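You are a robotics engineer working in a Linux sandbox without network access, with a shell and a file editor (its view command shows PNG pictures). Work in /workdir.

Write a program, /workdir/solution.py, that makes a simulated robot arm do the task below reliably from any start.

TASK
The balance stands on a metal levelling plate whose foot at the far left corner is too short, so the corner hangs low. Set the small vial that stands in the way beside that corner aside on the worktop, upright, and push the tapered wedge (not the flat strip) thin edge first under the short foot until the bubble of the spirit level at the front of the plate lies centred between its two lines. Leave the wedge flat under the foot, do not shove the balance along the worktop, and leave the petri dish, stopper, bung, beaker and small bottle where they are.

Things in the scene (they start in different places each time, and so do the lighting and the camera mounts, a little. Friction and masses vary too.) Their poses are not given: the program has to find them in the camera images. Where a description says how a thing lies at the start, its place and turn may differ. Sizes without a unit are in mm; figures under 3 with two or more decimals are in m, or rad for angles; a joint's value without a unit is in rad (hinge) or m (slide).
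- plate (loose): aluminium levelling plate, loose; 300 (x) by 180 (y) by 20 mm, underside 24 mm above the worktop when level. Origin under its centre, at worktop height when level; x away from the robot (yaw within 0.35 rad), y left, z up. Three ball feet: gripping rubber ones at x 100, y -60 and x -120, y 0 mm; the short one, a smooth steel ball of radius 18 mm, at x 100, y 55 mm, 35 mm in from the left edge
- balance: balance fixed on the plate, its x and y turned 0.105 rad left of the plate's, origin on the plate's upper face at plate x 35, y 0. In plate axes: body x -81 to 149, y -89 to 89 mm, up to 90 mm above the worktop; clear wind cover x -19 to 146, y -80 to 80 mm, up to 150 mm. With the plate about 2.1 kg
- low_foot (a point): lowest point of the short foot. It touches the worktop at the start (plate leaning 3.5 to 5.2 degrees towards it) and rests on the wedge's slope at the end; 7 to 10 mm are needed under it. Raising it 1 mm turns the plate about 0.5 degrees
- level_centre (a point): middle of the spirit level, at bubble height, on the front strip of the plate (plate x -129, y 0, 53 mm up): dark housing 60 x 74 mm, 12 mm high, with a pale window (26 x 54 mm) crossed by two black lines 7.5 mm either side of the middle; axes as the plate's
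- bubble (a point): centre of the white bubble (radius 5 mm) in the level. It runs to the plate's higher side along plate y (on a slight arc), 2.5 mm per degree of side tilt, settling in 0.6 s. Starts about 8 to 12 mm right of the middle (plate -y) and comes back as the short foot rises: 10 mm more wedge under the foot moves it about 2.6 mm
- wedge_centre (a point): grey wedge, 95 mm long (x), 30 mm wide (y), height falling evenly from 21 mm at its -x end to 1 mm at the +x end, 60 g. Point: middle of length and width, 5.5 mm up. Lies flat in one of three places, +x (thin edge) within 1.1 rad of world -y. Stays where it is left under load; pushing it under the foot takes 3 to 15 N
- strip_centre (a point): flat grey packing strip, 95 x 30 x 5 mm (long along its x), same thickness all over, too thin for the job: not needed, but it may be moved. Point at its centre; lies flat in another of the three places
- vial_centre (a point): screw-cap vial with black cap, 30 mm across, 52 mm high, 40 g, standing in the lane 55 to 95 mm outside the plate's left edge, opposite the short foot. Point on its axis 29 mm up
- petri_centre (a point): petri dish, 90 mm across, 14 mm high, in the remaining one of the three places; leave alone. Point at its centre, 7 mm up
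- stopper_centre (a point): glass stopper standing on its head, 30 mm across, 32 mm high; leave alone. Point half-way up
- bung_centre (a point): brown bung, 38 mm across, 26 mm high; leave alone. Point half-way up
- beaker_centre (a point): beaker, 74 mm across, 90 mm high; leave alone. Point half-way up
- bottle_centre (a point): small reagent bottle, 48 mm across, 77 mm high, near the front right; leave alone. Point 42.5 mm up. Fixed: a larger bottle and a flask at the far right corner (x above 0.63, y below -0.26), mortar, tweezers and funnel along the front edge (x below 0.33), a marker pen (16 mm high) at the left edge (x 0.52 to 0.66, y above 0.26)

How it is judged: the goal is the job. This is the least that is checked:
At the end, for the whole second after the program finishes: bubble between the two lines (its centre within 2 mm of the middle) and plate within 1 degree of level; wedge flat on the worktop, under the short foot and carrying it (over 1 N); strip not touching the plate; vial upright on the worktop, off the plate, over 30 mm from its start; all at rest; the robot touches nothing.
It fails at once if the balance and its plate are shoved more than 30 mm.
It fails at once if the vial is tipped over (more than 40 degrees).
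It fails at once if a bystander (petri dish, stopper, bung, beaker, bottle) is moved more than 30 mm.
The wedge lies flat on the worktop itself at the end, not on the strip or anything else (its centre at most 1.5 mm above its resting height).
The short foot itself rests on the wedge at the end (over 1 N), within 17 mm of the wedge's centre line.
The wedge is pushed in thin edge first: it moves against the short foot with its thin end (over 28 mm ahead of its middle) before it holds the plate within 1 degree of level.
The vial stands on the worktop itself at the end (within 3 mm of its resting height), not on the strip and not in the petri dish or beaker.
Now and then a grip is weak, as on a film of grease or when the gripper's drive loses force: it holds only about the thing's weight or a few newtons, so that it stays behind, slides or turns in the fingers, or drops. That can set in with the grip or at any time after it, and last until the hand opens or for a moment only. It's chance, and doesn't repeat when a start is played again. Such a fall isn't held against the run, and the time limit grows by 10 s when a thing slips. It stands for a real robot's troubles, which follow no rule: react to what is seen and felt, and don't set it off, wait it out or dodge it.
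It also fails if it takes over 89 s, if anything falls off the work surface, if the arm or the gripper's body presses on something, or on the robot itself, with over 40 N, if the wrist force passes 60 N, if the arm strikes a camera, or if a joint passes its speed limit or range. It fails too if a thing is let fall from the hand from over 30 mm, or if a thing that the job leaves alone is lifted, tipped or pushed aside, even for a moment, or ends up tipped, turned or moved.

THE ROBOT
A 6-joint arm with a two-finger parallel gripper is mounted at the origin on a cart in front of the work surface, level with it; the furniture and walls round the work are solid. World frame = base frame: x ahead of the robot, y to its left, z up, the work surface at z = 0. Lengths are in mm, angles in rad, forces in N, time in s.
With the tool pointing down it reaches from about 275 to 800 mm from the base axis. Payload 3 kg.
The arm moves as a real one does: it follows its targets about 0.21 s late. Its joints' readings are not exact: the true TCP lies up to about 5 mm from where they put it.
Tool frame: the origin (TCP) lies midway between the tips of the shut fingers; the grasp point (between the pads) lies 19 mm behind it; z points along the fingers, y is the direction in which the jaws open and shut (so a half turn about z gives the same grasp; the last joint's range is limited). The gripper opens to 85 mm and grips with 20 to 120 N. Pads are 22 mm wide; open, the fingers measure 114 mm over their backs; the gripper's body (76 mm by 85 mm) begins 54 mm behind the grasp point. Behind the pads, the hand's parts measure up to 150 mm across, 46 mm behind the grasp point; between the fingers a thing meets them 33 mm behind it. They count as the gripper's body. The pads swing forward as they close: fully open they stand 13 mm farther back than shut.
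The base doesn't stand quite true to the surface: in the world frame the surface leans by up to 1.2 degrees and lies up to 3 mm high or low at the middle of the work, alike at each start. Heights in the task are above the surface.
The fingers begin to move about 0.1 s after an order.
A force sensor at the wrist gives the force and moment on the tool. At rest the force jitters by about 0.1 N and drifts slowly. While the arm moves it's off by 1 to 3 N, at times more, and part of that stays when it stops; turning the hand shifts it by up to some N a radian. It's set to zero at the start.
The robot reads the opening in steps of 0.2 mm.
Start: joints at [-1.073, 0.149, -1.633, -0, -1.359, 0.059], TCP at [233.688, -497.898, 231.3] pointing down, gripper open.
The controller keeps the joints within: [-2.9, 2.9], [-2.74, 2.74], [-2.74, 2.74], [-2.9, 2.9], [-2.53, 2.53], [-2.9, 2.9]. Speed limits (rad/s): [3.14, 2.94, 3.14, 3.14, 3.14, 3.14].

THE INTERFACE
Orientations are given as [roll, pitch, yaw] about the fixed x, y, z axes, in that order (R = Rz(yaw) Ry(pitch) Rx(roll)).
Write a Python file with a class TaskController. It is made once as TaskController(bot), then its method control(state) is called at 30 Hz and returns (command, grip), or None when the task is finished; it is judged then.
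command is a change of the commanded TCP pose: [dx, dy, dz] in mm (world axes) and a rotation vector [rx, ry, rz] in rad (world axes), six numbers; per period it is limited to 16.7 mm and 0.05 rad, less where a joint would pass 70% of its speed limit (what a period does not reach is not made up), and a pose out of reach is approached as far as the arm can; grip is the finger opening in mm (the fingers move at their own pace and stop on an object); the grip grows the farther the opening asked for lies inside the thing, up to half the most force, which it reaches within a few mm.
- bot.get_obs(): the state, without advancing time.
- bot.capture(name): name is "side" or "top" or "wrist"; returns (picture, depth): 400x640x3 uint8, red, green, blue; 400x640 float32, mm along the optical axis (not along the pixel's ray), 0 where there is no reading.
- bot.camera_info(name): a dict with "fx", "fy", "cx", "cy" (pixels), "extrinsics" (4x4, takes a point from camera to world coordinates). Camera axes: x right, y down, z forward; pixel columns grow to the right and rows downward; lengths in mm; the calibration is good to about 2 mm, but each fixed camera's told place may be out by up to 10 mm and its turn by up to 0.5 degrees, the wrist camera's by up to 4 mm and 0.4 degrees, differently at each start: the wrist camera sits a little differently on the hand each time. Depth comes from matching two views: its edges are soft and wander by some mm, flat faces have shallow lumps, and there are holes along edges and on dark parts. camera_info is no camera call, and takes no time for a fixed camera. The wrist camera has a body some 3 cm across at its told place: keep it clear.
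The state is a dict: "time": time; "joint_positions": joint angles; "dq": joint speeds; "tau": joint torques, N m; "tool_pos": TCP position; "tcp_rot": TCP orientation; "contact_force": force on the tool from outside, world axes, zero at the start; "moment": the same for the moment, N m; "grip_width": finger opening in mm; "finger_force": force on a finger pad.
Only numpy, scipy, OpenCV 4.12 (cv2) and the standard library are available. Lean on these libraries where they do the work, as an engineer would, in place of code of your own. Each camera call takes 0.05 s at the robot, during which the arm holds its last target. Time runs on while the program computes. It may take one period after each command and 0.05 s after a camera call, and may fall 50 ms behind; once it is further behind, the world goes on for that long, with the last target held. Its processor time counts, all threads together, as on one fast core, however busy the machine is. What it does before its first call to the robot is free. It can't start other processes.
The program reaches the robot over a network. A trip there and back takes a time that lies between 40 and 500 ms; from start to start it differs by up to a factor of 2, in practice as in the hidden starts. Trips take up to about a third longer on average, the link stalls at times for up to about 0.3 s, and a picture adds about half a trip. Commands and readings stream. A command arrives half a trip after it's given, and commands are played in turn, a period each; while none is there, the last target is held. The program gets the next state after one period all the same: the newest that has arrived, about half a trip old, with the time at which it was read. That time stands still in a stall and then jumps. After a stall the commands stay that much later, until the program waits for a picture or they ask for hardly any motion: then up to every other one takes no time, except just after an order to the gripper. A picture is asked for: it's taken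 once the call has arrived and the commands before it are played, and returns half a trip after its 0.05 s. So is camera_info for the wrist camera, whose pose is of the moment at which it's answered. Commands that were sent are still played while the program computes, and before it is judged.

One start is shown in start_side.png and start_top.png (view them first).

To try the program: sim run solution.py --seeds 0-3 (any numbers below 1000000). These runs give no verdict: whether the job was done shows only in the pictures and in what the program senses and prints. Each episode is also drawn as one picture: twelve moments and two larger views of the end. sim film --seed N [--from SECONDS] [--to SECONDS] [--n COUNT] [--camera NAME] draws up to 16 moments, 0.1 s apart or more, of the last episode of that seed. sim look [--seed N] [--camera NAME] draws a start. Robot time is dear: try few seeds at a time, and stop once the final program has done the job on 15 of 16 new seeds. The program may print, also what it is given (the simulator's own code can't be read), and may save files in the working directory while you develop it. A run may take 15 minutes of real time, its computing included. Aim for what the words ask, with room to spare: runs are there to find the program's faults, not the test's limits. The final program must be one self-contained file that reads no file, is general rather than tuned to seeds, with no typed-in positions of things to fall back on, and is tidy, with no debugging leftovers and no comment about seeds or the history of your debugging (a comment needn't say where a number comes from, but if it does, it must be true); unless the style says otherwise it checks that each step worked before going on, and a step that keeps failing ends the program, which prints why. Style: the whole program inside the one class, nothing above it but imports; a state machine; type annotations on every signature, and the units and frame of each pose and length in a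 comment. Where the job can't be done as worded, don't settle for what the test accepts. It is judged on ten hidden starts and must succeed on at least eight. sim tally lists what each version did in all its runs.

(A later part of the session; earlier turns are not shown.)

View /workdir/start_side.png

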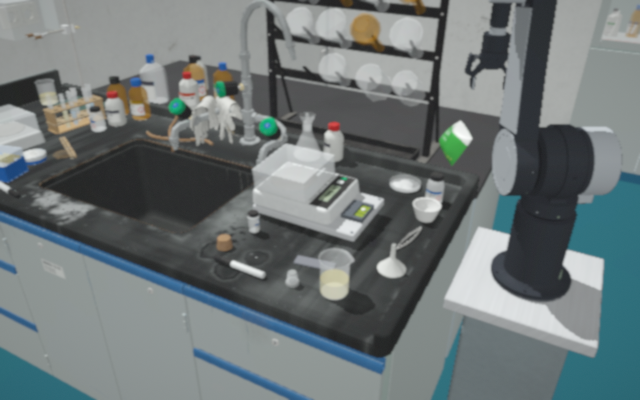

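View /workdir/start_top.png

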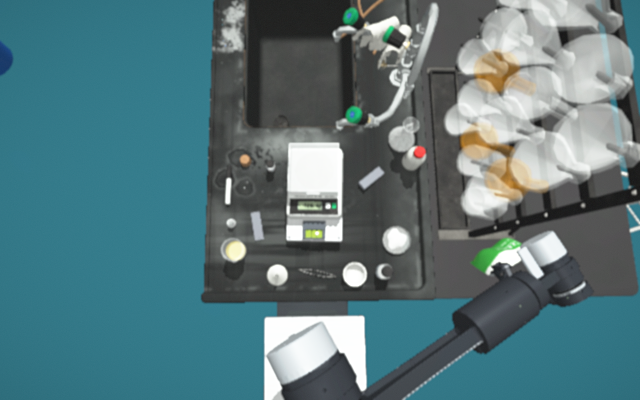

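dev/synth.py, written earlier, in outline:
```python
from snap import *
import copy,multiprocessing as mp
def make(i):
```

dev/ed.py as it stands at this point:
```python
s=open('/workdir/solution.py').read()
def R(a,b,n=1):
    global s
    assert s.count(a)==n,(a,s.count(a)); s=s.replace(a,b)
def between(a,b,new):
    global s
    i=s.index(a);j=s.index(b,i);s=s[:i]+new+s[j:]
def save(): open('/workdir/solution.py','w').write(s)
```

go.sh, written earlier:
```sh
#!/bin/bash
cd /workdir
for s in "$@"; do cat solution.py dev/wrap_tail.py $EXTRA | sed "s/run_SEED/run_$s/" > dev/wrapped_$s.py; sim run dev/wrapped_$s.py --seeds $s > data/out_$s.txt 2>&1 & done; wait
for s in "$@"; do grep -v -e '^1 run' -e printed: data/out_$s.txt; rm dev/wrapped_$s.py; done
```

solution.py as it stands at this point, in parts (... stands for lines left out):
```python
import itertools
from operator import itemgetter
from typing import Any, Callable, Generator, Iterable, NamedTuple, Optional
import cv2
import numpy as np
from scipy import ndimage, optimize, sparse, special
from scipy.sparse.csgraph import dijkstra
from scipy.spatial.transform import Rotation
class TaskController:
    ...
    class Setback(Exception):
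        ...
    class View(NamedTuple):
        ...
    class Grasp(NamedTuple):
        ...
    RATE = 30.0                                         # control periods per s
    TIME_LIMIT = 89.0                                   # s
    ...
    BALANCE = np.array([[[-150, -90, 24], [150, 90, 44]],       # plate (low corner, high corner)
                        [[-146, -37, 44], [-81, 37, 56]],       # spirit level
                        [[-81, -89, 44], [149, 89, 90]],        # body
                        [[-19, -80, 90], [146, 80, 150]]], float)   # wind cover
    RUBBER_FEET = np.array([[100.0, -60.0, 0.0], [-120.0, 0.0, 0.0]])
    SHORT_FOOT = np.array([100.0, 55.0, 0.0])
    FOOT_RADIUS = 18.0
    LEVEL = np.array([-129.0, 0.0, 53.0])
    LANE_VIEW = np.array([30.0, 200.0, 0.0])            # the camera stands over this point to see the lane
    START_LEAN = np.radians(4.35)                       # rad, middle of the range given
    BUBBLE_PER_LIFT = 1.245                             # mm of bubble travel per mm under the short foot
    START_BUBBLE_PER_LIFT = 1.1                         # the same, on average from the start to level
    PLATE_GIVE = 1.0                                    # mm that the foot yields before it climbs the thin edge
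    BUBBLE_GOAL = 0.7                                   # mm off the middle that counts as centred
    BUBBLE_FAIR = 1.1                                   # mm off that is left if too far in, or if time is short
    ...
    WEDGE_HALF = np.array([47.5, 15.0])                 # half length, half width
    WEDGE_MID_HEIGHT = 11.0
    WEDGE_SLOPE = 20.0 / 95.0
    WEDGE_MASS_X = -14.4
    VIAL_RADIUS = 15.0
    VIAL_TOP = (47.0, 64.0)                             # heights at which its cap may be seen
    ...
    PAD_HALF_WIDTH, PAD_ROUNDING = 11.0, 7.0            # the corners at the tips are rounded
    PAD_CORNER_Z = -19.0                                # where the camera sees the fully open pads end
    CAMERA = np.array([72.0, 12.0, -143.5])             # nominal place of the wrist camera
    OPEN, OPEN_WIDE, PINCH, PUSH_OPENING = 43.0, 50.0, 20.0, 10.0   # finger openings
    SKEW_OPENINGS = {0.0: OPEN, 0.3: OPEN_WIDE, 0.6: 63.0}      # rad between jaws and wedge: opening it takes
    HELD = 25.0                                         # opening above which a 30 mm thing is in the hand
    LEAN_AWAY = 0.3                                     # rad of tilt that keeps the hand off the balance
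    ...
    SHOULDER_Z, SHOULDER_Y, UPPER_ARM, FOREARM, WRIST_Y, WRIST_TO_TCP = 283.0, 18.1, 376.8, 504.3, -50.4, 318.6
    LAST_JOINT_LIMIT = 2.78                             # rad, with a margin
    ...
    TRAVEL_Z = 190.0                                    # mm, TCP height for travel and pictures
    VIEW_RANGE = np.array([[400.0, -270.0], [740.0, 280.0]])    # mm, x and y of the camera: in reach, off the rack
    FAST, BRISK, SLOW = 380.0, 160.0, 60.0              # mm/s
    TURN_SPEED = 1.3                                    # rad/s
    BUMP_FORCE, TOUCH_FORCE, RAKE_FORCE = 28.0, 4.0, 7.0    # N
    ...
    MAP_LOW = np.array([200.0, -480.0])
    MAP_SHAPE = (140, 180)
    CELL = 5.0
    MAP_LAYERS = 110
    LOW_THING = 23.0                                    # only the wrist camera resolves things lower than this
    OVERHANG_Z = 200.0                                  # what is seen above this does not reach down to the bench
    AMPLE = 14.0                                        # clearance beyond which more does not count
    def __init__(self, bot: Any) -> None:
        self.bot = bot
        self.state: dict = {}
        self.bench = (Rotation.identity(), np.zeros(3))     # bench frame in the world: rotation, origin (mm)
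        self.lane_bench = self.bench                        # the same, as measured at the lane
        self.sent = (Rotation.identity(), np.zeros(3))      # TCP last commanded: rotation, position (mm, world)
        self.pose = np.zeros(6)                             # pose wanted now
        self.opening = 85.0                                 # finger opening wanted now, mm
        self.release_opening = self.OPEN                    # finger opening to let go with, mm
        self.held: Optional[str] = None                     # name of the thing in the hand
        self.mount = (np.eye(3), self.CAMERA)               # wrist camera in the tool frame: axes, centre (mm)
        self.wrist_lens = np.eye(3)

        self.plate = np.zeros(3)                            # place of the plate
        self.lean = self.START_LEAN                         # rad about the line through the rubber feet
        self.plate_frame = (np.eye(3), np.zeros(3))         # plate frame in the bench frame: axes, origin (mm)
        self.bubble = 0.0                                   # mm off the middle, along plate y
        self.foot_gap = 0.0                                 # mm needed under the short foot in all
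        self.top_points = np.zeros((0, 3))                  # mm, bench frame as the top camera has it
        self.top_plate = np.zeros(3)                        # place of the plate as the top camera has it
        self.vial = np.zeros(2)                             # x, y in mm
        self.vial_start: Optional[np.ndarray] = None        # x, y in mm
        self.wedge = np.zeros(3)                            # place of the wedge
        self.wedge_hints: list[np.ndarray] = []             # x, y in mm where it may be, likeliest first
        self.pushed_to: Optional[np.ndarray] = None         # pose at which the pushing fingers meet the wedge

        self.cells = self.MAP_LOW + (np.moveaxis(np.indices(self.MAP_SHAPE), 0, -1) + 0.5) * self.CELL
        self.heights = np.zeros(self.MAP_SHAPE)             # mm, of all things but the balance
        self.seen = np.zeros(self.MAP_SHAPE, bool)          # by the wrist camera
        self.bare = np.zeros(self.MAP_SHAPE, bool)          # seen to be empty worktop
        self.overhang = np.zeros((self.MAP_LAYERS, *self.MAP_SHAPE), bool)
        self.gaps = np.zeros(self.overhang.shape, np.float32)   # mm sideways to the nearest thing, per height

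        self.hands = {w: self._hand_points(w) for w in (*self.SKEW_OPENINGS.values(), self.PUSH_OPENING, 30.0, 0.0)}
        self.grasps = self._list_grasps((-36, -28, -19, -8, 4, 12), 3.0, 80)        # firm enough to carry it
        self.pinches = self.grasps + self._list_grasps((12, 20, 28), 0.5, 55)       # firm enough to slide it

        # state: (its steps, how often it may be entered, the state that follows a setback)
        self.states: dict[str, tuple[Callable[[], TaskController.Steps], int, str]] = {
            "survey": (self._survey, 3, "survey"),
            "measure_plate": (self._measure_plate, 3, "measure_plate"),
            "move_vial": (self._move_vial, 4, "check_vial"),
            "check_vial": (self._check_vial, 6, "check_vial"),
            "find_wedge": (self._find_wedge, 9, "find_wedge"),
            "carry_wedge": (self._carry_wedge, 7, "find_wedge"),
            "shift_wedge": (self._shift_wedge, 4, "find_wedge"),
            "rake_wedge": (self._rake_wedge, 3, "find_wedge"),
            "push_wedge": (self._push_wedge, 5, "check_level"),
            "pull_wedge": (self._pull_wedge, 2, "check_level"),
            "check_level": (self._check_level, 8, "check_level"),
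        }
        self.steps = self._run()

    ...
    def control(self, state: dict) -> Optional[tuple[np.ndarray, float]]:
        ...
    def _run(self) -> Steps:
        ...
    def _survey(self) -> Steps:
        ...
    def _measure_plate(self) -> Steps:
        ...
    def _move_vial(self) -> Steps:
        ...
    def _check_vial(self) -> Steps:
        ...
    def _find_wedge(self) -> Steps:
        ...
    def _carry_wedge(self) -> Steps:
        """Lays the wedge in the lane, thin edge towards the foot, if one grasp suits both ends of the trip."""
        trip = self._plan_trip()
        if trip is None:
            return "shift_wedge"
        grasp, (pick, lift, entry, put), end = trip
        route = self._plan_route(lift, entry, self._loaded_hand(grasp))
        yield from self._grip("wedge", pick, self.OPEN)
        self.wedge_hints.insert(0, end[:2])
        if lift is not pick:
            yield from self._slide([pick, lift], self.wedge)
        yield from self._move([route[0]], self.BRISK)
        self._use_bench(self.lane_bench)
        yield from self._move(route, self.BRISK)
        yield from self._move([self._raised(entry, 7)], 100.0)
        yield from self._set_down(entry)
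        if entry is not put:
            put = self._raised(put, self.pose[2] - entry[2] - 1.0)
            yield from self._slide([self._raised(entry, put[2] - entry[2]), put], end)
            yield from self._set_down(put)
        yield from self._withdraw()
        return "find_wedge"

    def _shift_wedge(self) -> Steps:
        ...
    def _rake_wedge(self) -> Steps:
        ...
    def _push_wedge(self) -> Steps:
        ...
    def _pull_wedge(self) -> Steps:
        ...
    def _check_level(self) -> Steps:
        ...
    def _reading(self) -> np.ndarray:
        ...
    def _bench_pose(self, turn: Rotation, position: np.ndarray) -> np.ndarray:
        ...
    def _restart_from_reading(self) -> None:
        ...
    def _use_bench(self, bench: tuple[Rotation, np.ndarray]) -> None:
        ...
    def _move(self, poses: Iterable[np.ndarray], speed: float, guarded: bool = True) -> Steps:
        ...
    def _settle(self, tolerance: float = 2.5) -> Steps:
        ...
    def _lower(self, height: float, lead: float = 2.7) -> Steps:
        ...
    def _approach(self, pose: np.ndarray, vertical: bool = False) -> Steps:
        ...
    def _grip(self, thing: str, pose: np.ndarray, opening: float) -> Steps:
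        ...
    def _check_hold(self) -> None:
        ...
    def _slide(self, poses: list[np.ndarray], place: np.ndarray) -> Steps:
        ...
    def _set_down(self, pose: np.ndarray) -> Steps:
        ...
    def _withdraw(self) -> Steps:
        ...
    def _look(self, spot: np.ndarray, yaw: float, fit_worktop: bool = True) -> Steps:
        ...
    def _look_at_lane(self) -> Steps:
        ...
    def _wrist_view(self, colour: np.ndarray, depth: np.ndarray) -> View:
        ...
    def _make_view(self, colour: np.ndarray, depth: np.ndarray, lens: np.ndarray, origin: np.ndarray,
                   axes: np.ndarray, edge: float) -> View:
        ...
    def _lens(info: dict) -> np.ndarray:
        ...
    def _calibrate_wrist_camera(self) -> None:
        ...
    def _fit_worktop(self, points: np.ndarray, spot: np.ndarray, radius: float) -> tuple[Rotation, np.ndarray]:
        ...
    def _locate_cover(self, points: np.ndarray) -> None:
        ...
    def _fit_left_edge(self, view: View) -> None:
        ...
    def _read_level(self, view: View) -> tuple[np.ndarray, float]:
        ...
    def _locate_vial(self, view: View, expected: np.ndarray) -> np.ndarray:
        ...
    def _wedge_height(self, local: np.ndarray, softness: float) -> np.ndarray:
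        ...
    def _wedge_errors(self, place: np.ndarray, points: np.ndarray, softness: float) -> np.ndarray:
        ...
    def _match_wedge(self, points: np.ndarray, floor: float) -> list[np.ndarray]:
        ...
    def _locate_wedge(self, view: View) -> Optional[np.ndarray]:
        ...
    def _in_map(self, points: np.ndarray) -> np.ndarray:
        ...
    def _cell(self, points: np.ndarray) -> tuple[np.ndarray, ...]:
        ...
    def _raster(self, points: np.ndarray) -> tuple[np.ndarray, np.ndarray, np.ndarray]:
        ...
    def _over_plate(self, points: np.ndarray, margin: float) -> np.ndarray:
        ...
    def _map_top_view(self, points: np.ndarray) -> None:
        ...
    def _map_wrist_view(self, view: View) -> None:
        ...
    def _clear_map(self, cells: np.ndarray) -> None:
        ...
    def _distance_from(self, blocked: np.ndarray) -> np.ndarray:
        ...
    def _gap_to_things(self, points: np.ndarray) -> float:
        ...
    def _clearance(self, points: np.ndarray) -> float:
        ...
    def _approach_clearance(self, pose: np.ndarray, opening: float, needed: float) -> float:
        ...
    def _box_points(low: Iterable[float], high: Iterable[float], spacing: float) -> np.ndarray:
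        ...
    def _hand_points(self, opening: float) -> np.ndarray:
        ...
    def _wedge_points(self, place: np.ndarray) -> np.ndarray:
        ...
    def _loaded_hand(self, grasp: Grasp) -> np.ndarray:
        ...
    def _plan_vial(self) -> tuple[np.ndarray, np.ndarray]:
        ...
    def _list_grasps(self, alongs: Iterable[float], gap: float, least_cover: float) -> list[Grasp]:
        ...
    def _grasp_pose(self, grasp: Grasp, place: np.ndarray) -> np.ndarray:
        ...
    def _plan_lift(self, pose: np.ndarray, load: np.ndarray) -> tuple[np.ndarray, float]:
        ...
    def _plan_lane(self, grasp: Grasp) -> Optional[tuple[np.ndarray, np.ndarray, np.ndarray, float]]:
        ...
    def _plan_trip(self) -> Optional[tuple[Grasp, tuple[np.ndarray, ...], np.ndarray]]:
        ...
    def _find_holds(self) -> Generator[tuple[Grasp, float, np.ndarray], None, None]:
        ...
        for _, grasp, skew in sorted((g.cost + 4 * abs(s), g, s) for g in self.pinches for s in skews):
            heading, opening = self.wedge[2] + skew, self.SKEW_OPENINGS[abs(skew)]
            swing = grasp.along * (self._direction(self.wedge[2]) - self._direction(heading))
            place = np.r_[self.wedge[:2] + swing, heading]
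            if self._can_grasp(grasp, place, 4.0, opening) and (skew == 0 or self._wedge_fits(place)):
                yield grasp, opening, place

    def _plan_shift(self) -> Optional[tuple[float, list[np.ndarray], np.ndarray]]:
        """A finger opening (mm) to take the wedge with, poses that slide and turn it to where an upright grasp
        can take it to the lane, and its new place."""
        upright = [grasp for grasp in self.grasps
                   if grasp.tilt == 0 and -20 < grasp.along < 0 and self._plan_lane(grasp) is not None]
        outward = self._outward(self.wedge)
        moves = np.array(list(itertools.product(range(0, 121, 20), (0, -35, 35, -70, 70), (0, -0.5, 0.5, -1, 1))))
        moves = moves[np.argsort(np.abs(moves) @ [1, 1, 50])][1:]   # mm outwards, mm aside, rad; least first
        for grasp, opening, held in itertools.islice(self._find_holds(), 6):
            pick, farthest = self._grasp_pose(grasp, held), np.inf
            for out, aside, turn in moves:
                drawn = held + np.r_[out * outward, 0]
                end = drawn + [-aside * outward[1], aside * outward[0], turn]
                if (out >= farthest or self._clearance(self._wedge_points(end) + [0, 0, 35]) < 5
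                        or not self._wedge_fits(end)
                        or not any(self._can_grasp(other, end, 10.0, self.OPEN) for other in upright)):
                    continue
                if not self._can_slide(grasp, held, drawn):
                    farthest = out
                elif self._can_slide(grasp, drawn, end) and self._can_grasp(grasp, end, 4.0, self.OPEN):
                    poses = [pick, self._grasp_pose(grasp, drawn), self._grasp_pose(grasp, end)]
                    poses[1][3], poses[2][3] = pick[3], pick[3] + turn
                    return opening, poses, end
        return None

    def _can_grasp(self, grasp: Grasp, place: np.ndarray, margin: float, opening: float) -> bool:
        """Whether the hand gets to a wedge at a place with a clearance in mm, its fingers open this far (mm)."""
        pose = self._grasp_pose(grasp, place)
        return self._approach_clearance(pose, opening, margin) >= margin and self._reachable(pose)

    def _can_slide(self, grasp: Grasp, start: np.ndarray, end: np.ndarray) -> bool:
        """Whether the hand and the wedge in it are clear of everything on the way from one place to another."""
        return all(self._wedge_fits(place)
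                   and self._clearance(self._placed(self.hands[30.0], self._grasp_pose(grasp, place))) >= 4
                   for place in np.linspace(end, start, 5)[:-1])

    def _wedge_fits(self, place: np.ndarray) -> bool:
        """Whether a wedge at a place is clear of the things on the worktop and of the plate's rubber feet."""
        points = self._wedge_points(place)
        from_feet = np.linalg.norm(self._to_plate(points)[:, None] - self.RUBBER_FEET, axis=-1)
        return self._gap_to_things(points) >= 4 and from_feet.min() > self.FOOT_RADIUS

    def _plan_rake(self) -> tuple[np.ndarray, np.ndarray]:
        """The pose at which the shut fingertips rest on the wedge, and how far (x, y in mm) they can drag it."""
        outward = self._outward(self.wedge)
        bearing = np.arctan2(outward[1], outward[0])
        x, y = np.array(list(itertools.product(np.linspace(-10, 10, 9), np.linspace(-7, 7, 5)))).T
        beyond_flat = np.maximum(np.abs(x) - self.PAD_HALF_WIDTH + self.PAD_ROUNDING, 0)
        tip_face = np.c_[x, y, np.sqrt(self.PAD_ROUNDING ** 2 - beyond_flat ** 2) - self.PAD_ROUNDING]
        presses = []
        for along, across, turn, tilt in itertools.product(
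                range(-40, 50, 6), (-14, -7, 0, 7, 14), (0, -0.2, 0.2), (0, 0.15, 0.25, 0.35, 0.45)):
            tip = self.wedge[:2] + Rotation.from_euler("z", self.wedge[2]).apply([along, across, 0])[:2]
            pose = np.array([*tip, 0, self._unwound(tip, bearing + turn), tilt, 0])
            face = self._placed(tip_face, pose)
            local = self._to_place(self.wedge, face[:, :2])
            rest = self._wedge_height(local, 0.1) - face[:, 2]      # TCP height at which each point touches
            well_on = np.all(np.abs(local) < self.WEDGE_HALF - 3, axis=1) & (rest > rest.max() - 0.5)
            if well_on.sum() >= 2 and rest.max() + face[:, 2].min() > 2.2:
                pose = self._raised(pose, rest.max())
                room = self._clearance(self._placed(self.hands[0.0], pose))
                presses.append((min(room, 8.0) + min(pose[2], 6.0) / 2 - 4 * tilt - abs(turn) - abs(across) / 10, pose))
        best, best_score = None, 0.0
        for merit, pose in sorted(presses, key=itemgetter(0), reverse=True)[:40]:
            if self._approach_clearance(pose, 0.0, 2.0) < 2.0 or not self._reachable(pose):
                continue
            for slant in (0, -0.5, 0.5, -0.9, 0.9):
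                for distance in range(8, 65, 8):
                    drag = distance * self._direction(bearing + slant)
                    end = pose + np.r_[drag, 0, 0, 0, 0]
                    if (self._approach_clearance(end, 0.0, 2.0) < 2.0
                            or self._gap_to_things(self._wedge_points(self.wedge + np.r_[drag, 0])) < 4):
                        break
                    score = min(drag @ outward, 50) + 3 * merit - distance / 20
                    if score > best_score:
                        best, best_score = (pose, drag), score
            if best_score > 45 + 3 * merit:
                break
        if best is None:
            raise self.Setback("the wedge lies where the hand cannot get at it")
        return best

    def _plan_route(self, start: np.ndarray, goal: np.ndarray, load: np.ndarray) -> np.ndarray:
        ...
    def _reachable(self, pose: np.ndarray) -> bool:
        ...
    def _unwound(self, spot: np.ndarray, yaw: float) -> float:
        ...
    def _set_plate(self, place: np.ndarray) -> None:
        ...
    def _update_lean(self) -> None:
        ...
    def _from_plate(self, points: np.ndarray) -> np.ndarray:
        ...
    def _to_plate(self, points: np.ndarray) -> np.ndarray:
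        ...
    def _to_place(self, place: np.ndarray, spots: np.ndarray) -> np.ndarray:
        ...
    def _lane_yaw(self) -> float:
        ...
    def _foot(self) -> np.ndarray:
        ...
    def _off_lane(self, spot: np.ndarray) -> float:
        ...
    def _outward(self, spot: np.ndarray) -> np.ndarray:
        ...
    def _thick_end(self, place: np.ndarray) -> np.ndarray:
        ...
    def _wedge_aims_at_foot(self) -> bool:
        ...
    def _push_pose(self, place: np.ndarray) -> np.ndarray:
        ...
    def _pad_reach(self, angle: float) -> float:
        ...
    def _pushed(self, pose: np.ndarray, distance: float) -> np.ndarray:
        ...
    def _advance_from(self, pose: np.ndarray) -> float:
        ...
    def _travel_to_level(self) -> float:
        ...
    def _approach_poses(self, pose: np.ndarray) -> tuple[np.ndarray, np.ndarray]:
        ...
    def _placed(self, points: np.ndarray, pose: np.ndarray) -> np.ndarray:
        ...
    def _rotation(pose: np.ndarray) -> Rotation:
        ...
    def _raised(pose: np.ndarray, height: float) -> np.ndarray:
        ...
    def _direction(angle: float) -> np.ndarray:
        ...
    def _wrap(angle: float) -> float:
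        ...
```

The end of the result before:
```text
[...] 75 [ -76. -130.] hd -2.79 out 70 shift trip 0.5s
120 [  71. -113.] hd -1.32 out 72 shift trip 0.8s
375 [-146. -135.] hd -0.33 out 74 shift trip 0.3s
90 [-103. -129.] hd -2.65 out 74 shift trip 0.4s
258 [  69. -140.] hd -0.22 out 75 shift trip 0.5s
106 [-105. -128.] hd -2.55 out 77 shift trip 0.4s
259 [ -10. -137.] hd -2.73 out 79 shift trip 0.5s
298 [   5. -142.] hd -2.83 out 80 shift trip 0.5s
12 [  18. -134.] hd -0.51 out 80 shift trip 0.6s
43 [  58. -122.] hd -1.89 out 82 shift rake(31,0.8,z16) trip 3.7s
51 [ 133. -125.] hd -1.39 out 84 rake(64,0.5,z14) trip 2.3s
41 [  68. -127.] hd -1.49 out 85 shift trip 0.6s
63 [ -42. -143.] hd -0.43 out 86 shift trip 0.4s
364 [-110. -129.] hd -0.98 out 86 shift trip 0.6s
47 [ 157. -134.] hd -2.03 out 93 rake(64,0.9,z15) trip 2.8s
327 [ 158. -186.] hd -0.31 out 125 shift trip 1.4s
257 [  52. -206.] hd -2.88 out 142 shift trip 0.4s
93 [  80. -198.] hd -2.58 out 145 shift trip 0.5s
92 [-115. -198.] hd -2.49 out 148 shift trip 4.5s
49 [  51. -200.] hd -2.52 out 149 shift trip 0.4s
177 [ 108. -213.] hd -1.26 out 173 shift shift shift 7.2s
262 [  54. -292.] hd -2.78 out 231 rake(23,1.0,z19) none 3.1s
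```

```bash
cd /workdir/dev; cat > why.py <<'E'
from synth import *
import itertools
ims=[]
for i in map(int,sys.argv[1:]):
    c=make(i);H_=list(c._find_holds());print(i,len(H_))
    for g,o,p in H_[:6]:
        far=max([d for d in range(0,121,10) if d==0 or c._can_slide(g,p,p+np.r_[d*c._outward(c.wedge),0])])
        print('   ',np.array(g),o,round(p[2]-c.wedge[2],1),'slide',far)
    ims.append(draw(c)[130:600,380:900])
while len(ims)%4: ims.append(ims[0]*0)
cv2.imwrite('../pics/a.png',np.vstack([np.hstack(ims[i:i+4]) for i in range(0,len(ims),4)]))
E
python3 why.py 152 346 26 231 60 51 47 362 281 105 177 43
```

View /workdir/pics/a.png

```text
152 6
    [ 5.72 20.    1.18  3.14 -0.15] 50.0 -0.3 slide 20
    [ 7.08 28.    1.18  3.14 -0.15] 43.0 0.0 slide 20
    [ 6.72 20.    1.18  0.    0.15] 50.0 -0.3 slide 20
    [ 8.08 28.    1.18  0.    0.15] 43.0 0.0 slide 20
    [ 7.08 28.    1.18  3.14 -0.15] 50.0 -0.3 slide 10
    [ 8.08 28.    1.18  0.    0.15] 63.0 -0.6 slide 10
346 4
    [ 6.72 20.    1.18  0.    0.15] 43.0 0.0 slide 20
    [ 6.72 20.    1.18  0.    0.15] 50.0 -0.3 slide 40
    [ 8.08 28.    1.18  0.    0.15] 43.0 0.0 slide 20
    [ 8.08 28.    1.18  0.    0.15] 50.0 -0.3 slide 30
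26 22
    [ 5.72 20.    1.18  3.14 -0.15] 50.0 0.3 slide 20
    [ 4.56 12.    1.18  3.14 -0.15] 63.0 0.6 slide 10
    [ 4.85 12.    3.68  3.14 -0.15] 63.0 0.6 slide 10
    [ 6.05 28.    0.5   3.14  0.  ] 50.0 0.3 slide 50
    [ 4.86 20.    0.5   3.14  0.  ] 63.0 0.6 slide 60
    [ 6.72 20.    1.18  0.    0.15] 50.0 0.3 slide 20
231 8
    [4.62 4.   3.68 0.   0.15] 63.0 0.6 slide 40
    [ 6.72 20.    1.18  0.    0.15] 50.0 0.3 slide 20
    [ 5.56 12.    1.18  0.    0.15] 63.0 0.6 slide 40
    [ 5.85 12.    3.68  0.    0.15] 63.0 0.6 slide 30
    [ 6.72 20.    1.18  0.    0.15] 63.0 0.6 slide 30
    [ 8.08 28.    1.18  0.    0.15] 50.0 0.3 slide 20
60 0
51 15
    [  2.5  -19.     3.68   0.     0.15] 50.0 -0.3 slide 10
    [ 2.97 -8.    3.68  0.    0.15] 50.0 -0.3 slide 10
    [3.79 4.   3.   0.   0.  ] 50.0 -0.3 slide 10
    [ 5.17 12.    1.18  0.   -0.15] 43.0 0.0 slide 0
    [ 5.37 12.    3.68  0.   -0.15] 43.0 0.0 slide 0
    [4.62 4.   3.68 0.   0.15] 50.0 -0.3 slide 0
47 8
    [ 2.16 -8.    3.    0.    0.  ] 50.0 0.3 slide 0
    [  3.55 -28.     3.68   0.     0.15] 50.0 0.3 slide 0
    [ 4.23  4.    3.68  0.   -0.15] 50.0 0.3 slide 0
    [ 4.23  4.    3.68  0.   -0.15] 63.0 0.6 slide 10
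    [ 5.17 12.    1.18  0.   -0.15] 63.0 0.6 slide 10
    [ 5.37 12.    3.68  0.   -0.15] 63.0 0.6 slide 10
362 1
    [ 9.21 28.    1.99  0.    0.3 ] 43.0 0.0 slide 20
281 5
    [ 6.4  12.    1.99  0.    0.3 ] 50.0 0.3 slide 50
    [ 6.72 20.    1.18  0.    0.15] 50.0 0.3 slide 70
    [ 6.87 12.    4.49  0.    0.3 ] 50.0 0.3 slide 50
    [ 9.21 28.    1.99  0.    0.3 ] 43.0 0.0 slide 20
    [ 8.08 28.    1.18  0.    0.15] 50.0 0.3 slide 80
105 6
    [ 8.21 28.    1.99  3.14 -0.3 ] 43.0 0.0 slide 0
    [ 7.08 28.    1.18  3.14 -0.15] 50.0 0.3 slide 30
    [ 9.21 28.    1.99  0.    0.3 ] 43.0 0.0 slide 0
    [ 8.08 28.    1.18  0.    0.15] 50.0 0.3 slide 30
    [ 7.08 28.    1.18  3.14 -0.15] 63.0 0.6 slide 30
    [ 8.08 28.    1.18  0.    0.15] 63.0 0.6 slide 30
177 129
    [  1.04 -19.     3.     3.14   0.  ] 43.0 0.0 slide 0
    [ 1.16 -8.    3.    3.14  0.  ] 43.0 0.0 slide 0
    [  1.5  -19.     3.68   3.14  -0.15] 43.0 0.0 slide 0
    [ 1.59 -8.    3.68  3.14  0.15] 43.0 0.0 slide 0
    [  1.83 -19.     3.68   3.14   0.15] 43.0 0.0 slide 0
    [ 1.97 -8.    3.68  3.14 -0.15] 43.0 0.0 slide 0
43 12
    [3.79 4.   3.   0.   0.  ] 43.0 0.0 slide 20
    [ 4.74 12.    0.5   0.    0.  ] 43.0 0.0 slide 10
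    [ 4.94 12.    3.    0.    0.  ] 43.0 0.0 slide 10
    [ 5.86 20.    0.5   0.    0.  ] 43.0 0.0 slide 10
    [ 6.29 20.    1.18  0.   -0.15] 43.0 0.0 slide 20
    [ 5.86 20.    0.5   0.    0.  ] 50.0 -0.3 slide 0
```

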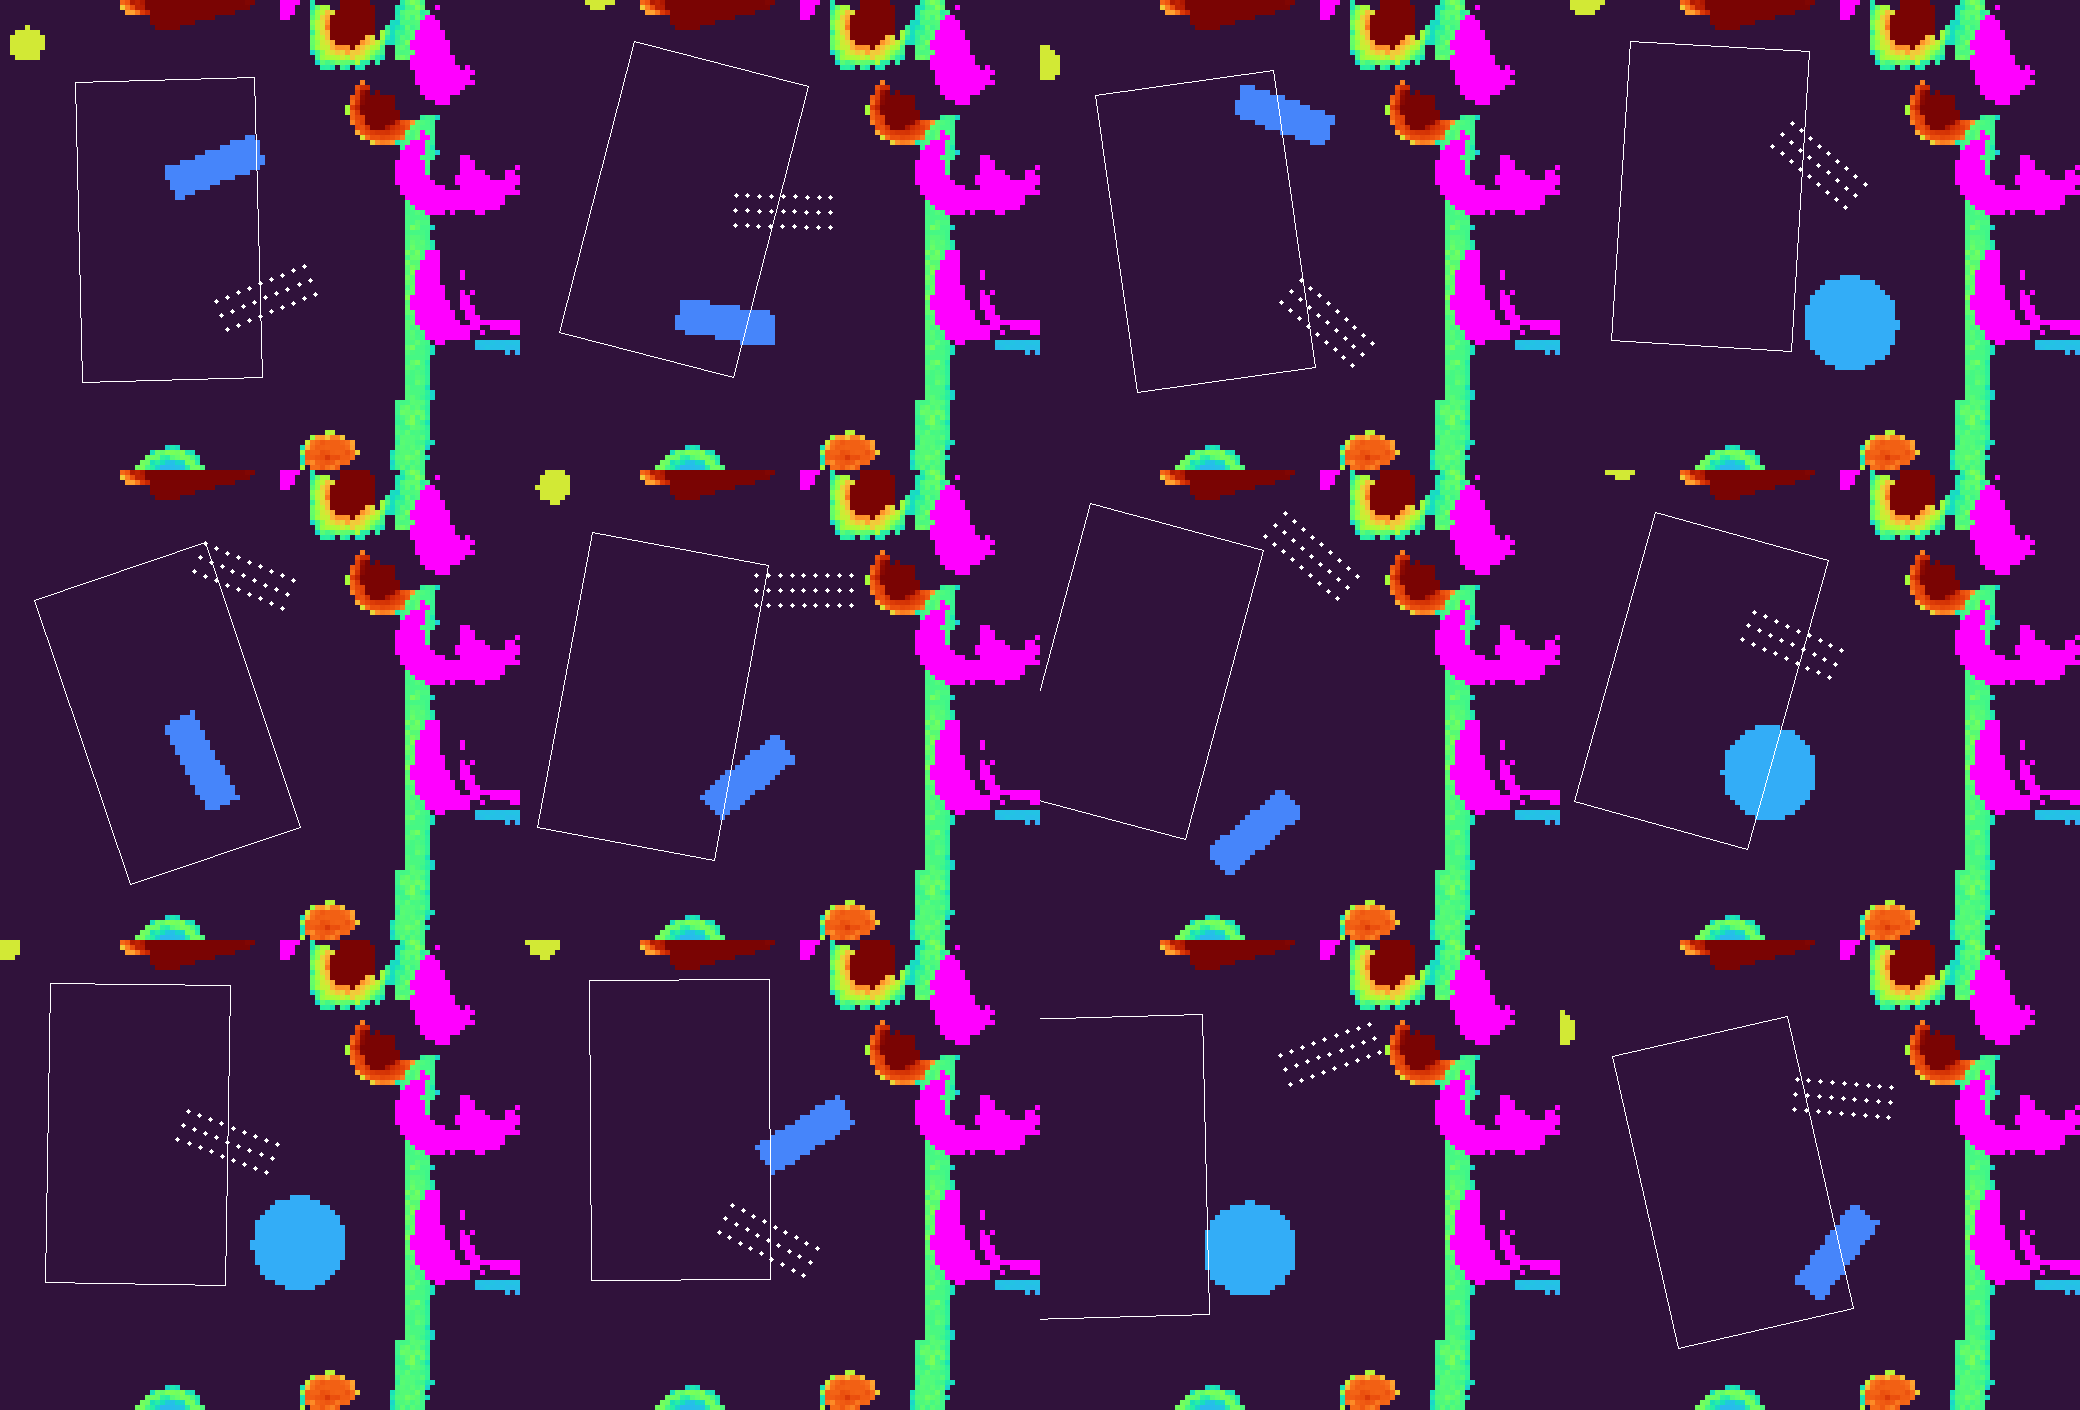

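```bash
cd /workdir/dev; cat > p2.py <<'E'
from ed import *
between('    def _plan_shift(','    def _can_grasp(','''    def _plan_shift(self) -> Optional[tuple[float, list[np.ndarray], np.ndarray]]:
        """A finger opening (mm) to take the wedge with, poses that slide and turn it, and its new place: one from
        which an upright grasp can take it to the lane or, failing that, as far out as it will come."""
        upright = [grasp for grasp in self.grasps
                   if grasp.tilt == 0 and -20 < grasp.along < 0 and self._plan_lane(grasp) is not None]
        outward = np.r_[self._outward(self.wedge), 0]
        best, best_reach = None, 10
        for grasp, opening, held in itertools.islice(self._find_holds(), 6):
            reach = 0                                       # mm that it can be drawn straight out
            while reach < 120 and self._can_hold(grasp, held + (reach + 10) * outward):
                reach += 10
            moves = np.array(list(itertools.product(        # mm outwards, mm aside, rad
                range(reach, -1, -20), (0, -35, 35, -70, 70, -105, 105), (0, -0.5, 0.5, -1, 1))))
            for out, aside, turn in moves[np.argsort(np.abs(moves) @ [1, 1, 50])]:
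                drawn = held + out * outward
                end = drawn + [-aside * outward[1], aside * outward[0], turn]
                if not self._can_hold(grasp, end):
                    continue
                easy = any(self._can_carry_off(other, end) for other in upright)
                if ((easy or out > best_reach) and self._can_grasp(grasp, end, 4.0, self.OPEN)
                        and all(self._can_hold(grasp, place) for place in np.linspace(drawn, end, 6)[1:-1])):
                    poses = np.array([self._grasp_pose(grasp, place) for place in (held, drawn, end)])
                    poses[:, 3] = np.unwrap(poses[:, 3])
                    best, best_reach = (opening, list(poses), end), out
                    if easy:
                        return best
        return best

''')
between('    def _can_slide(','    def _wedge_fits(','''    def _can_hold(self, grasp: Grasp, place: np.ndarray) -> bool:
        """Whether a wedge at a place and the hand that holds it are clear of everything."""
        hand = self._placed(self.hands[30.0], self._grasp_pose(grasp, place))
        return self._wedge_fits(place) and self._clearance(hand) >= 4

    def _can_carry_off(self, grasp: Grasp, place: np.ndarray) -> bool:
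        """Whether a wedge at a place can be grasped and lifted straight up with room to spare."""
        return (self._clearance(self._wedge_points(place) + [0, 0, 35]) >= 8
                and self._can_grasp(grasp, place, 10.0, self.OPEN))

''')
R('''        """The pose at which the shut fingertips rest on the wedge, and how far (x, y in mm) they can drag it."""''',
'''        """The pose at which the shut fingertips rest on the wedge, and how far (x, y in mm) they can drag it.

        They drag it across its slope if they can: down the slope they are apt to slide off."""''')
R('''        best, best_score = None, 0.0
        for merit, pose in sorted(presses, key=itemgetter(0), reverse=True)[:40]:
            if self._approach_clearance(pose, 0.0, 2.0) < 2.0 or not self._reachable(pose):
                continue
            for slant in (0, -0.5, 0.5, -0.9, 0.9):
                for distance in range(8, 65, 8):
''','''        feasible = ((merit, pose) for merit, pose in sorted(presses, key=itemgetter(0), reverse=True)[:40]
                    if self._approach_clearance(pose, 0.0, 2.0) >= 2.0 and self._reachable(pose))
        best, best_score = None, 0.0
        for merit, pose in itertools.islice(feasible, 12):
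            for slant in (0, -0.5, 0.5, -0.9, 0.9):
                downhill = max(0.0, np.cos(bearing + slant - self.wedge[2]))
                for distance in range(8, 65, 8):
''')
R("score = min(drag @ outward, 50) + 3 * merit - distance / 20","score = min(drag @ outward, 50) * (1 - 0.6 * downhill) + 3 * merit - distance / 20")
R("if best_score > 45 + 3 * merit:","if best_score > 35 + 3 * merit:")
save()
E
python3 p2.py; OMP_NUM_THREADS=1 OPENBLAS_NUM_THREADS=1 python3 synth.py 400 | grep -v "shift trip [01]" | cut -c1-150; python3 snap.py 208 10 15 17 26 207 9
```

```text
326 Counter({'trip': 242, 'shif': 48, 'none': 20, 'rake': 16}) end trip 301
126 [-119.   -0.] hd -2.73 out -57 rake(64,0.3,z5) shift trip 2.1s
153 [  9. -38.] hd -2.92 out -27 none 1.2s
329 [-81. -36.] hd -2.78 out -24 none 1.1s
27 [140. -40.] hd -0.41 out -17 none 1.1s
203 [ 23. -38.] hd -0.49 out -17 none 1.2s
287 [ 83. -29.] hd -2.30 out -15 none 1.1s
22 [ 48. -32.] hd -1.52 out -10 none 0.9s
366 [-95. -34.] hd -1.83 out -7 none 1.1s
374 [-104.  -38.] hd -2.27 out -6 none 0.9s
82 [-12. -53.] hd -2.68 out -2 none 1.0s
113 [ 51. -39.] hd -1.14 out -2 none 1.2s
20 [-152.  -40.] hd -1.68 out -1 rake(64,-0.7,z6) rake(8,0.1,z17) shift 2.6s
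149 [-113.  -41.] hd -1.80 out 1 none 1.1s
59 [-176.  -57.] hd -0.47 out 2 rake(64,-0.2,z20) shift trip 2.8s
141 [ 34. -52.] hd -0.70 out 4 none 1.2s
276 [-113.  -52.] hd -0.87 out 7 none 0.9s
250 [-48. -53.] hd -2.33 out 8 none 1.1s
235 [162. -59.] hd -0.66 out 10 none 0.9s
208 [-98. -58.] hd -2.39 out 11 none 1.0s
16 [-74. -59.] hd -0.75 out 12 none 0.9s
103 [-138.  -55.] hd -1.93 out 15 rake(64,-0.5,z3) rake(23,0.4,z17) none 4.3s
0 [-73. -82.] hd -0.23 out 18 none 1.0s
100 [153. -65.] hd -1.96 out 24 none 1.3s
34 [ 11. -78.] hd -0.58 out 27 rake(40,0.1,z4) rake(48,0.1,z10) trip 2.0s
64 [-66. -79.] hd -2.50 out 29 rake(47,-0.3,z4) shift trip 2.3s
191 [-148.  -72.] hd -1.33 out 31 shift rake(8,0.8,z10) none 3.8s
229 [ 53. -78.] hd -0.78 out 32 none 1.2s
362 [ 60. -75.] hd -1.71 out 34 rake(64,0.7,z3) shift trip 2.1s
304 [-42. -97.] hd -2.70 out 41 rake(64,-0.1,z7) trip 1.4s
289 [161. -93.] hd -0.59 out 42 rake(8,0.1,z7) rake(63,-0.3,z11) trip 2.3s
348 [-123.  -94.] hd -0.63 out 44 rake(63,0.1,z7) trip 1.3s
173 [  12. -101.] hd -0.52 out 48 rake(48,0.0,z9) trip 1.3s
152 [-70. -93.] hd -1.22 out 52 shift shift trip 2.1s
60 [ 107. -113.] hd -2.29 out 69 rake(47,0.8,z12) rake(8,0.3,z17) none 3.9s
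51 [ 133. -125.] hd -1.39 out 84 rake(64,0.5,z14) trip 1.3s
47 [ 157. -134.] hd -2.03 out 93 rake(64,0.9,z15) trip 1.5s
92 [-115. -198.] hd -2.49 out 148 shift trip 3.9s
177 [ 108. -213.] hd -1.26 out 173 shift trip 3.3s
262 [  54. -292.] hd -2.78 out 231 rake(23,1.0,z19) none 2.1s
208 shift (63.0, [array([ 561.03, -244.02,    3.  ,   -1.62,    0.  ,    0.  ]), array([ 561.33, -264.02,    3.  ,   -1.62,    0.  ,    0.  ]), array([ 561.33, -264.02,    3.  ,   -1.62,    0.  ,    0.  ])], array([ 560.9 , -272.01,   -1.62]))
0.415044258
10 rake (array([ 575.09, -268.99,    5.93,   -1.79,    0.  ,    0.  ]), array([-35.99, -17.47])) 5.984498977661133
1.569929215
15 rake (array([ 480.98, -215.16,   20.9 ,   -1.85,    0.15,    0.  ]), array([-15.44, -53.83])) 16.69081455948867
1.2600368080000002
17 rake (array([ 424.25, -231.08,   13.59,   -1.68,    0.15,    0.  ]), array([-36.4 , -52.64])) 9.219887161326298
1.2260344410000004
26 rake (array([ 569.81, -210.12,    3.2 ,   -1.49,    0.15,    0.  ]), array([-46.55, -43.92])) 2.3290950903880656
1.5829863729999998
207 rake (array([ 516.96, -197.91,    4.07,   -1.56,    0.35,    0.  ]), array([ 3.92, -6.97])) 3.6615245284508564
1.2899019020000004
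9 trip [  1.04 -19.     3.     3.14   0.  ] [ 506.43 -190.43    3.      1.97    0.      0.  ] [ 508.97 -210.27    3.      1.97    0.      0.  ] [630.68 161.83   3.     1.7    0.     0.  ] [630.68 161.83   3.     1.7    0.     0.  ]
0.10650681600000134
```

```bash
cd /workdir/dev; python3 - <<'E'
from ed import *
R("                if not self._can_hold(grasp, end):\n","                if np.allclose(end, self.wedge) or not self._can_hold(grasp, end):\n")
save()
E
cat > e_thin.py <<'E'

TESTS=[(28,0.0,0.0),(28,0.3,0.0),(20,0.15,0.6),(28,0.15,-0.3),(28,0.0,-0.6)]
def _cw(self):
    if not TESTS: return "done"
    yield
    return "shift_wedge"
def _ps(self):
    along,tilt,skew=TESTS.pop(0)
    for g in self.pinches:
        if g.along==along and abs(abs(g.tilt)-tilt)<.01:
            heading=self.wedge[2]+skew;op=self.SKEW_OPENINGS[abs(skew)]
            held=np.r_[self.wedge[:2]+g.along*(self._direction(self.wedge[2])-self._direction(heading)),heading]
            end=held+np.r_[self._direction(heading)*(20 if len(TESTS)%2 else -20),0]
            if self._can_grasp(g,held,4,op) and self._can_hold(g,end):
                print('   test',np.array(g),skew,'expect',self._to_place(self.plate,end[:2]),round(self._wrap(end[2]-self.plate[2]),2))
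                return op,[self._grasp_pose(g,p) for p in (held,end,end)],end
    print('   skip',along,tilt,skew); return _ps(self) if TESTS else None
TaskController._carry_wedge=_cw;TaskController._plan_shift=_ps
_i=TaskController.__init__
def _init(s,b):
    _i(s,b); s.states['shift_wedge']=(s.states['shift_wedge'][0],9,'find_wedge')
TaskController.__init__=_init
E
cd ..; (EXTRA=dev/e_thin.py dev/go.sh 6 > data/a.txt &  dev/go.sh 208 10 > data/b.txt; wait); sed -n '1,2p;/find_wedge/,$p' data/a.txt; cat data/b.txt | grep -v lower
```

```text
seed 6: stopped at 54.27 s: the force at the wrist passed 60 N (54.27 s, 2.58 s of it while the program computed)
  peaks (forces smoothed over 0.04 s; joint_speed as a share of its limit): {'wrist_N': 60.12, 'joint_speed': 0.38}
    [14.9] find_wedge
       wedge [-111.98  201.51] heading -0.818
    [16.3] carry_wedge
    [16.6] shift_wedge
       test [ 6.05 28.    0.5   3.14  0.  ] 0.0 expect [-125.66  216.1 ] -0.82
       grip [486.19  97.39   0.5    2.23   0.     0.  ]
       lower to 0.5: False at 2.9 0.4s [-1.36 -5.22  0.5 ]
       width 27.2 60.0
       lower to 1.5: False at 3.9 1.2s [-1.77 -4.99 -0.64]
    [23.9] find_wedge
       wedge [-125.75  215.22] heading -0.832
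    [25.5] carry_wedge
    [25.9] shift_wedge
       test [ 6.96 28.    1.99  3.14  0.3 ] 0.0 expect [-112.29  200.43] -0.83
       grip [473.44 112.09   1.99   2.22   0.3    0.  ]
       lower to 2.0: False at 4.4 0.4s [-1.56 -5.48  0.31]
       width 28.7 25.5
       lower to 3.0: False at 5.4 1.0s [-1.55 -5.24 -0.13]
    [32.7] find_wedge
       wedge [-113.27  200.94] heading -0.848
    [34.3] carry_wedge
    [34.8] shift_wedge
       test [ 5.29 20.    1.18  3.14  0.15] 0.6 expect [-138.82  195.76] -0.25
       grip [479.46 102.9    1.18   2.8    0.15   0.  ]
       lower to 1.2: False at 3.7 0.4s [-0.12 -5.18  0.22]
       width 28.7 26.0
    38.7 s, shift_wedge: the hand met an obstacle
    [40.1] find_wedge
       wedge [-130.91  190.29] heading -0.616
    [42.2] carry_wedge
    [42.7] shift_wedge
       test [ 6.5  28.    1.18  3.14  0.15] -0.3 expect [-112.93  180.45] -0.92
       grip [470.37  91.88   1.18   2.13   0.15   0.  ]
       lower to 1.2: False at 3.6 0.4s [-1.72 -5.21  0.2 ]
       width 27.4 54.6
       lower to 2.2: False at 4.6 0.9s [-1.52 -5.24 -0.06]
    [49.4] find_wedge
       wedge [-116.62  181.32] heading -0.849
    [51.0] carry_wedge
    [51.4] shift_wedge
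       test [ 6.05 28.    0.5   3.14  0.  ] -0.6 expect [-103.96  207.95] -1.45
       grip [478.96  77.2    0.5    1.6    0.     0.  ]
       lower to 0.5: False at 3.0 0.4s [-3.12 -4.24  0.43]
       width 28.7 23.9
seed 6 drawn, picture: /workdir/pics/film_97_6.png
seed 208: stopped at 22.22 s: the force at the wrist passed 60 N (22.22 s, 0.93 s of it while the program computed)
  peaks (forces smoothed over 0.04 s; joint_speed as a share of its limit): {'wrist_N': 68.75, 'joint_speed': 0.41}
    [0.0] survey
       mount [  70.69   10.73 -142.24] plate [ 530.34 -126.98    0.01] hints [array([ 552.5, -247.5])]
    [0.0] measure_plate
       plate [ 531.36 -126.2     0.01] [1.03 0.79 0.  ] bubble -7.84 vial [ 90.77 165.77]
    [5.7] move_vial
       grip [618.55  34.95  17.     1.36   0.3    0.  ]
       width 27.7 59.2
    [13.8] check_vial
       vial [191.81 140.89]
    [15.4] find_wedge
       wedge [  23.04 -124.67] heading -2.241
    [17.7] carry_wedge
    [17.7] shift_wedge
       grip [ 561.02 -244.2     3.     -1.63    0.      0.  ]
seed 208 drawn, picture: /workdir/pics/film_96_208.png
seed 10: ran (68.68 s, 3.61 s of it while the program computed)
  peaks (forces smoothed over 0.04 s; joint_speed as a share of its limit): {'wrist_N': 31.09, 'joint_speed': 0.44}
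    [0.0] survey
       mount [  74.42   14.81 -145.78] plate [ 559.64 -137.07   -0.22] hints [array([447.5, 312.5])]
    [0.0] measure_plate
       plate [ 557.68 -141.     -0.22] [-1.97 -3.93  0.  ] bubble -8.87 vial [104.2  171.29]
    [5.7] move_vial
       grip [692.79  -1.1   17.     0.83   0.3    0.  ]
       width 27.9 59.1
    [14.1] check_vial
       vial [ 14.77 223.96]
    [15.7] find_wedge
       wedge [ 25.28 -96.79] heading -0.887
    [20.1] carry_wedge
    [20.1] shift_wedge
    [20.1] rake_wedge
       rake (array([ 575.46, -269.6 ,    5.94,   -1.79,    0.  ,    0.  ]), array([-36.02, -17.4 ]))
    [30.6] find_wedge
       wedge [   7.93 -104.03] heading -1.411
    [33.1] carry_wedge
    [33.1] shift_wedge
       grip [ 541.43 -264.21    0.5    -1.63    0.      0.  ]
       width 27.4 58.8
    [41.2] find_wedge
       wedge [   8.08 -134.58] heading -2.406
    [44.1] carry_wedge
       route z [61. 34. 60. 72. 66. 59. 38. 34. 28. 25. 20. 23. 34. 34.]
       grip [ 525.65 -279.99    3.68    0.51   -0.15    0.  ]
       width 26.9 57.8
    [58.3] find_wedge
       wedge [ 99.58 191.13] heading -1.571
    [59.2] push_wedge
       pushed to [ 99.85 126.83] Fmax 4.9
    [65.3] check_level
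       bubble 0.06
    done at 67.2 s: the bubble is +0.06 mm off the middle
seed 10 drawn, picture: /workdir/pics/film_95_10.png
```

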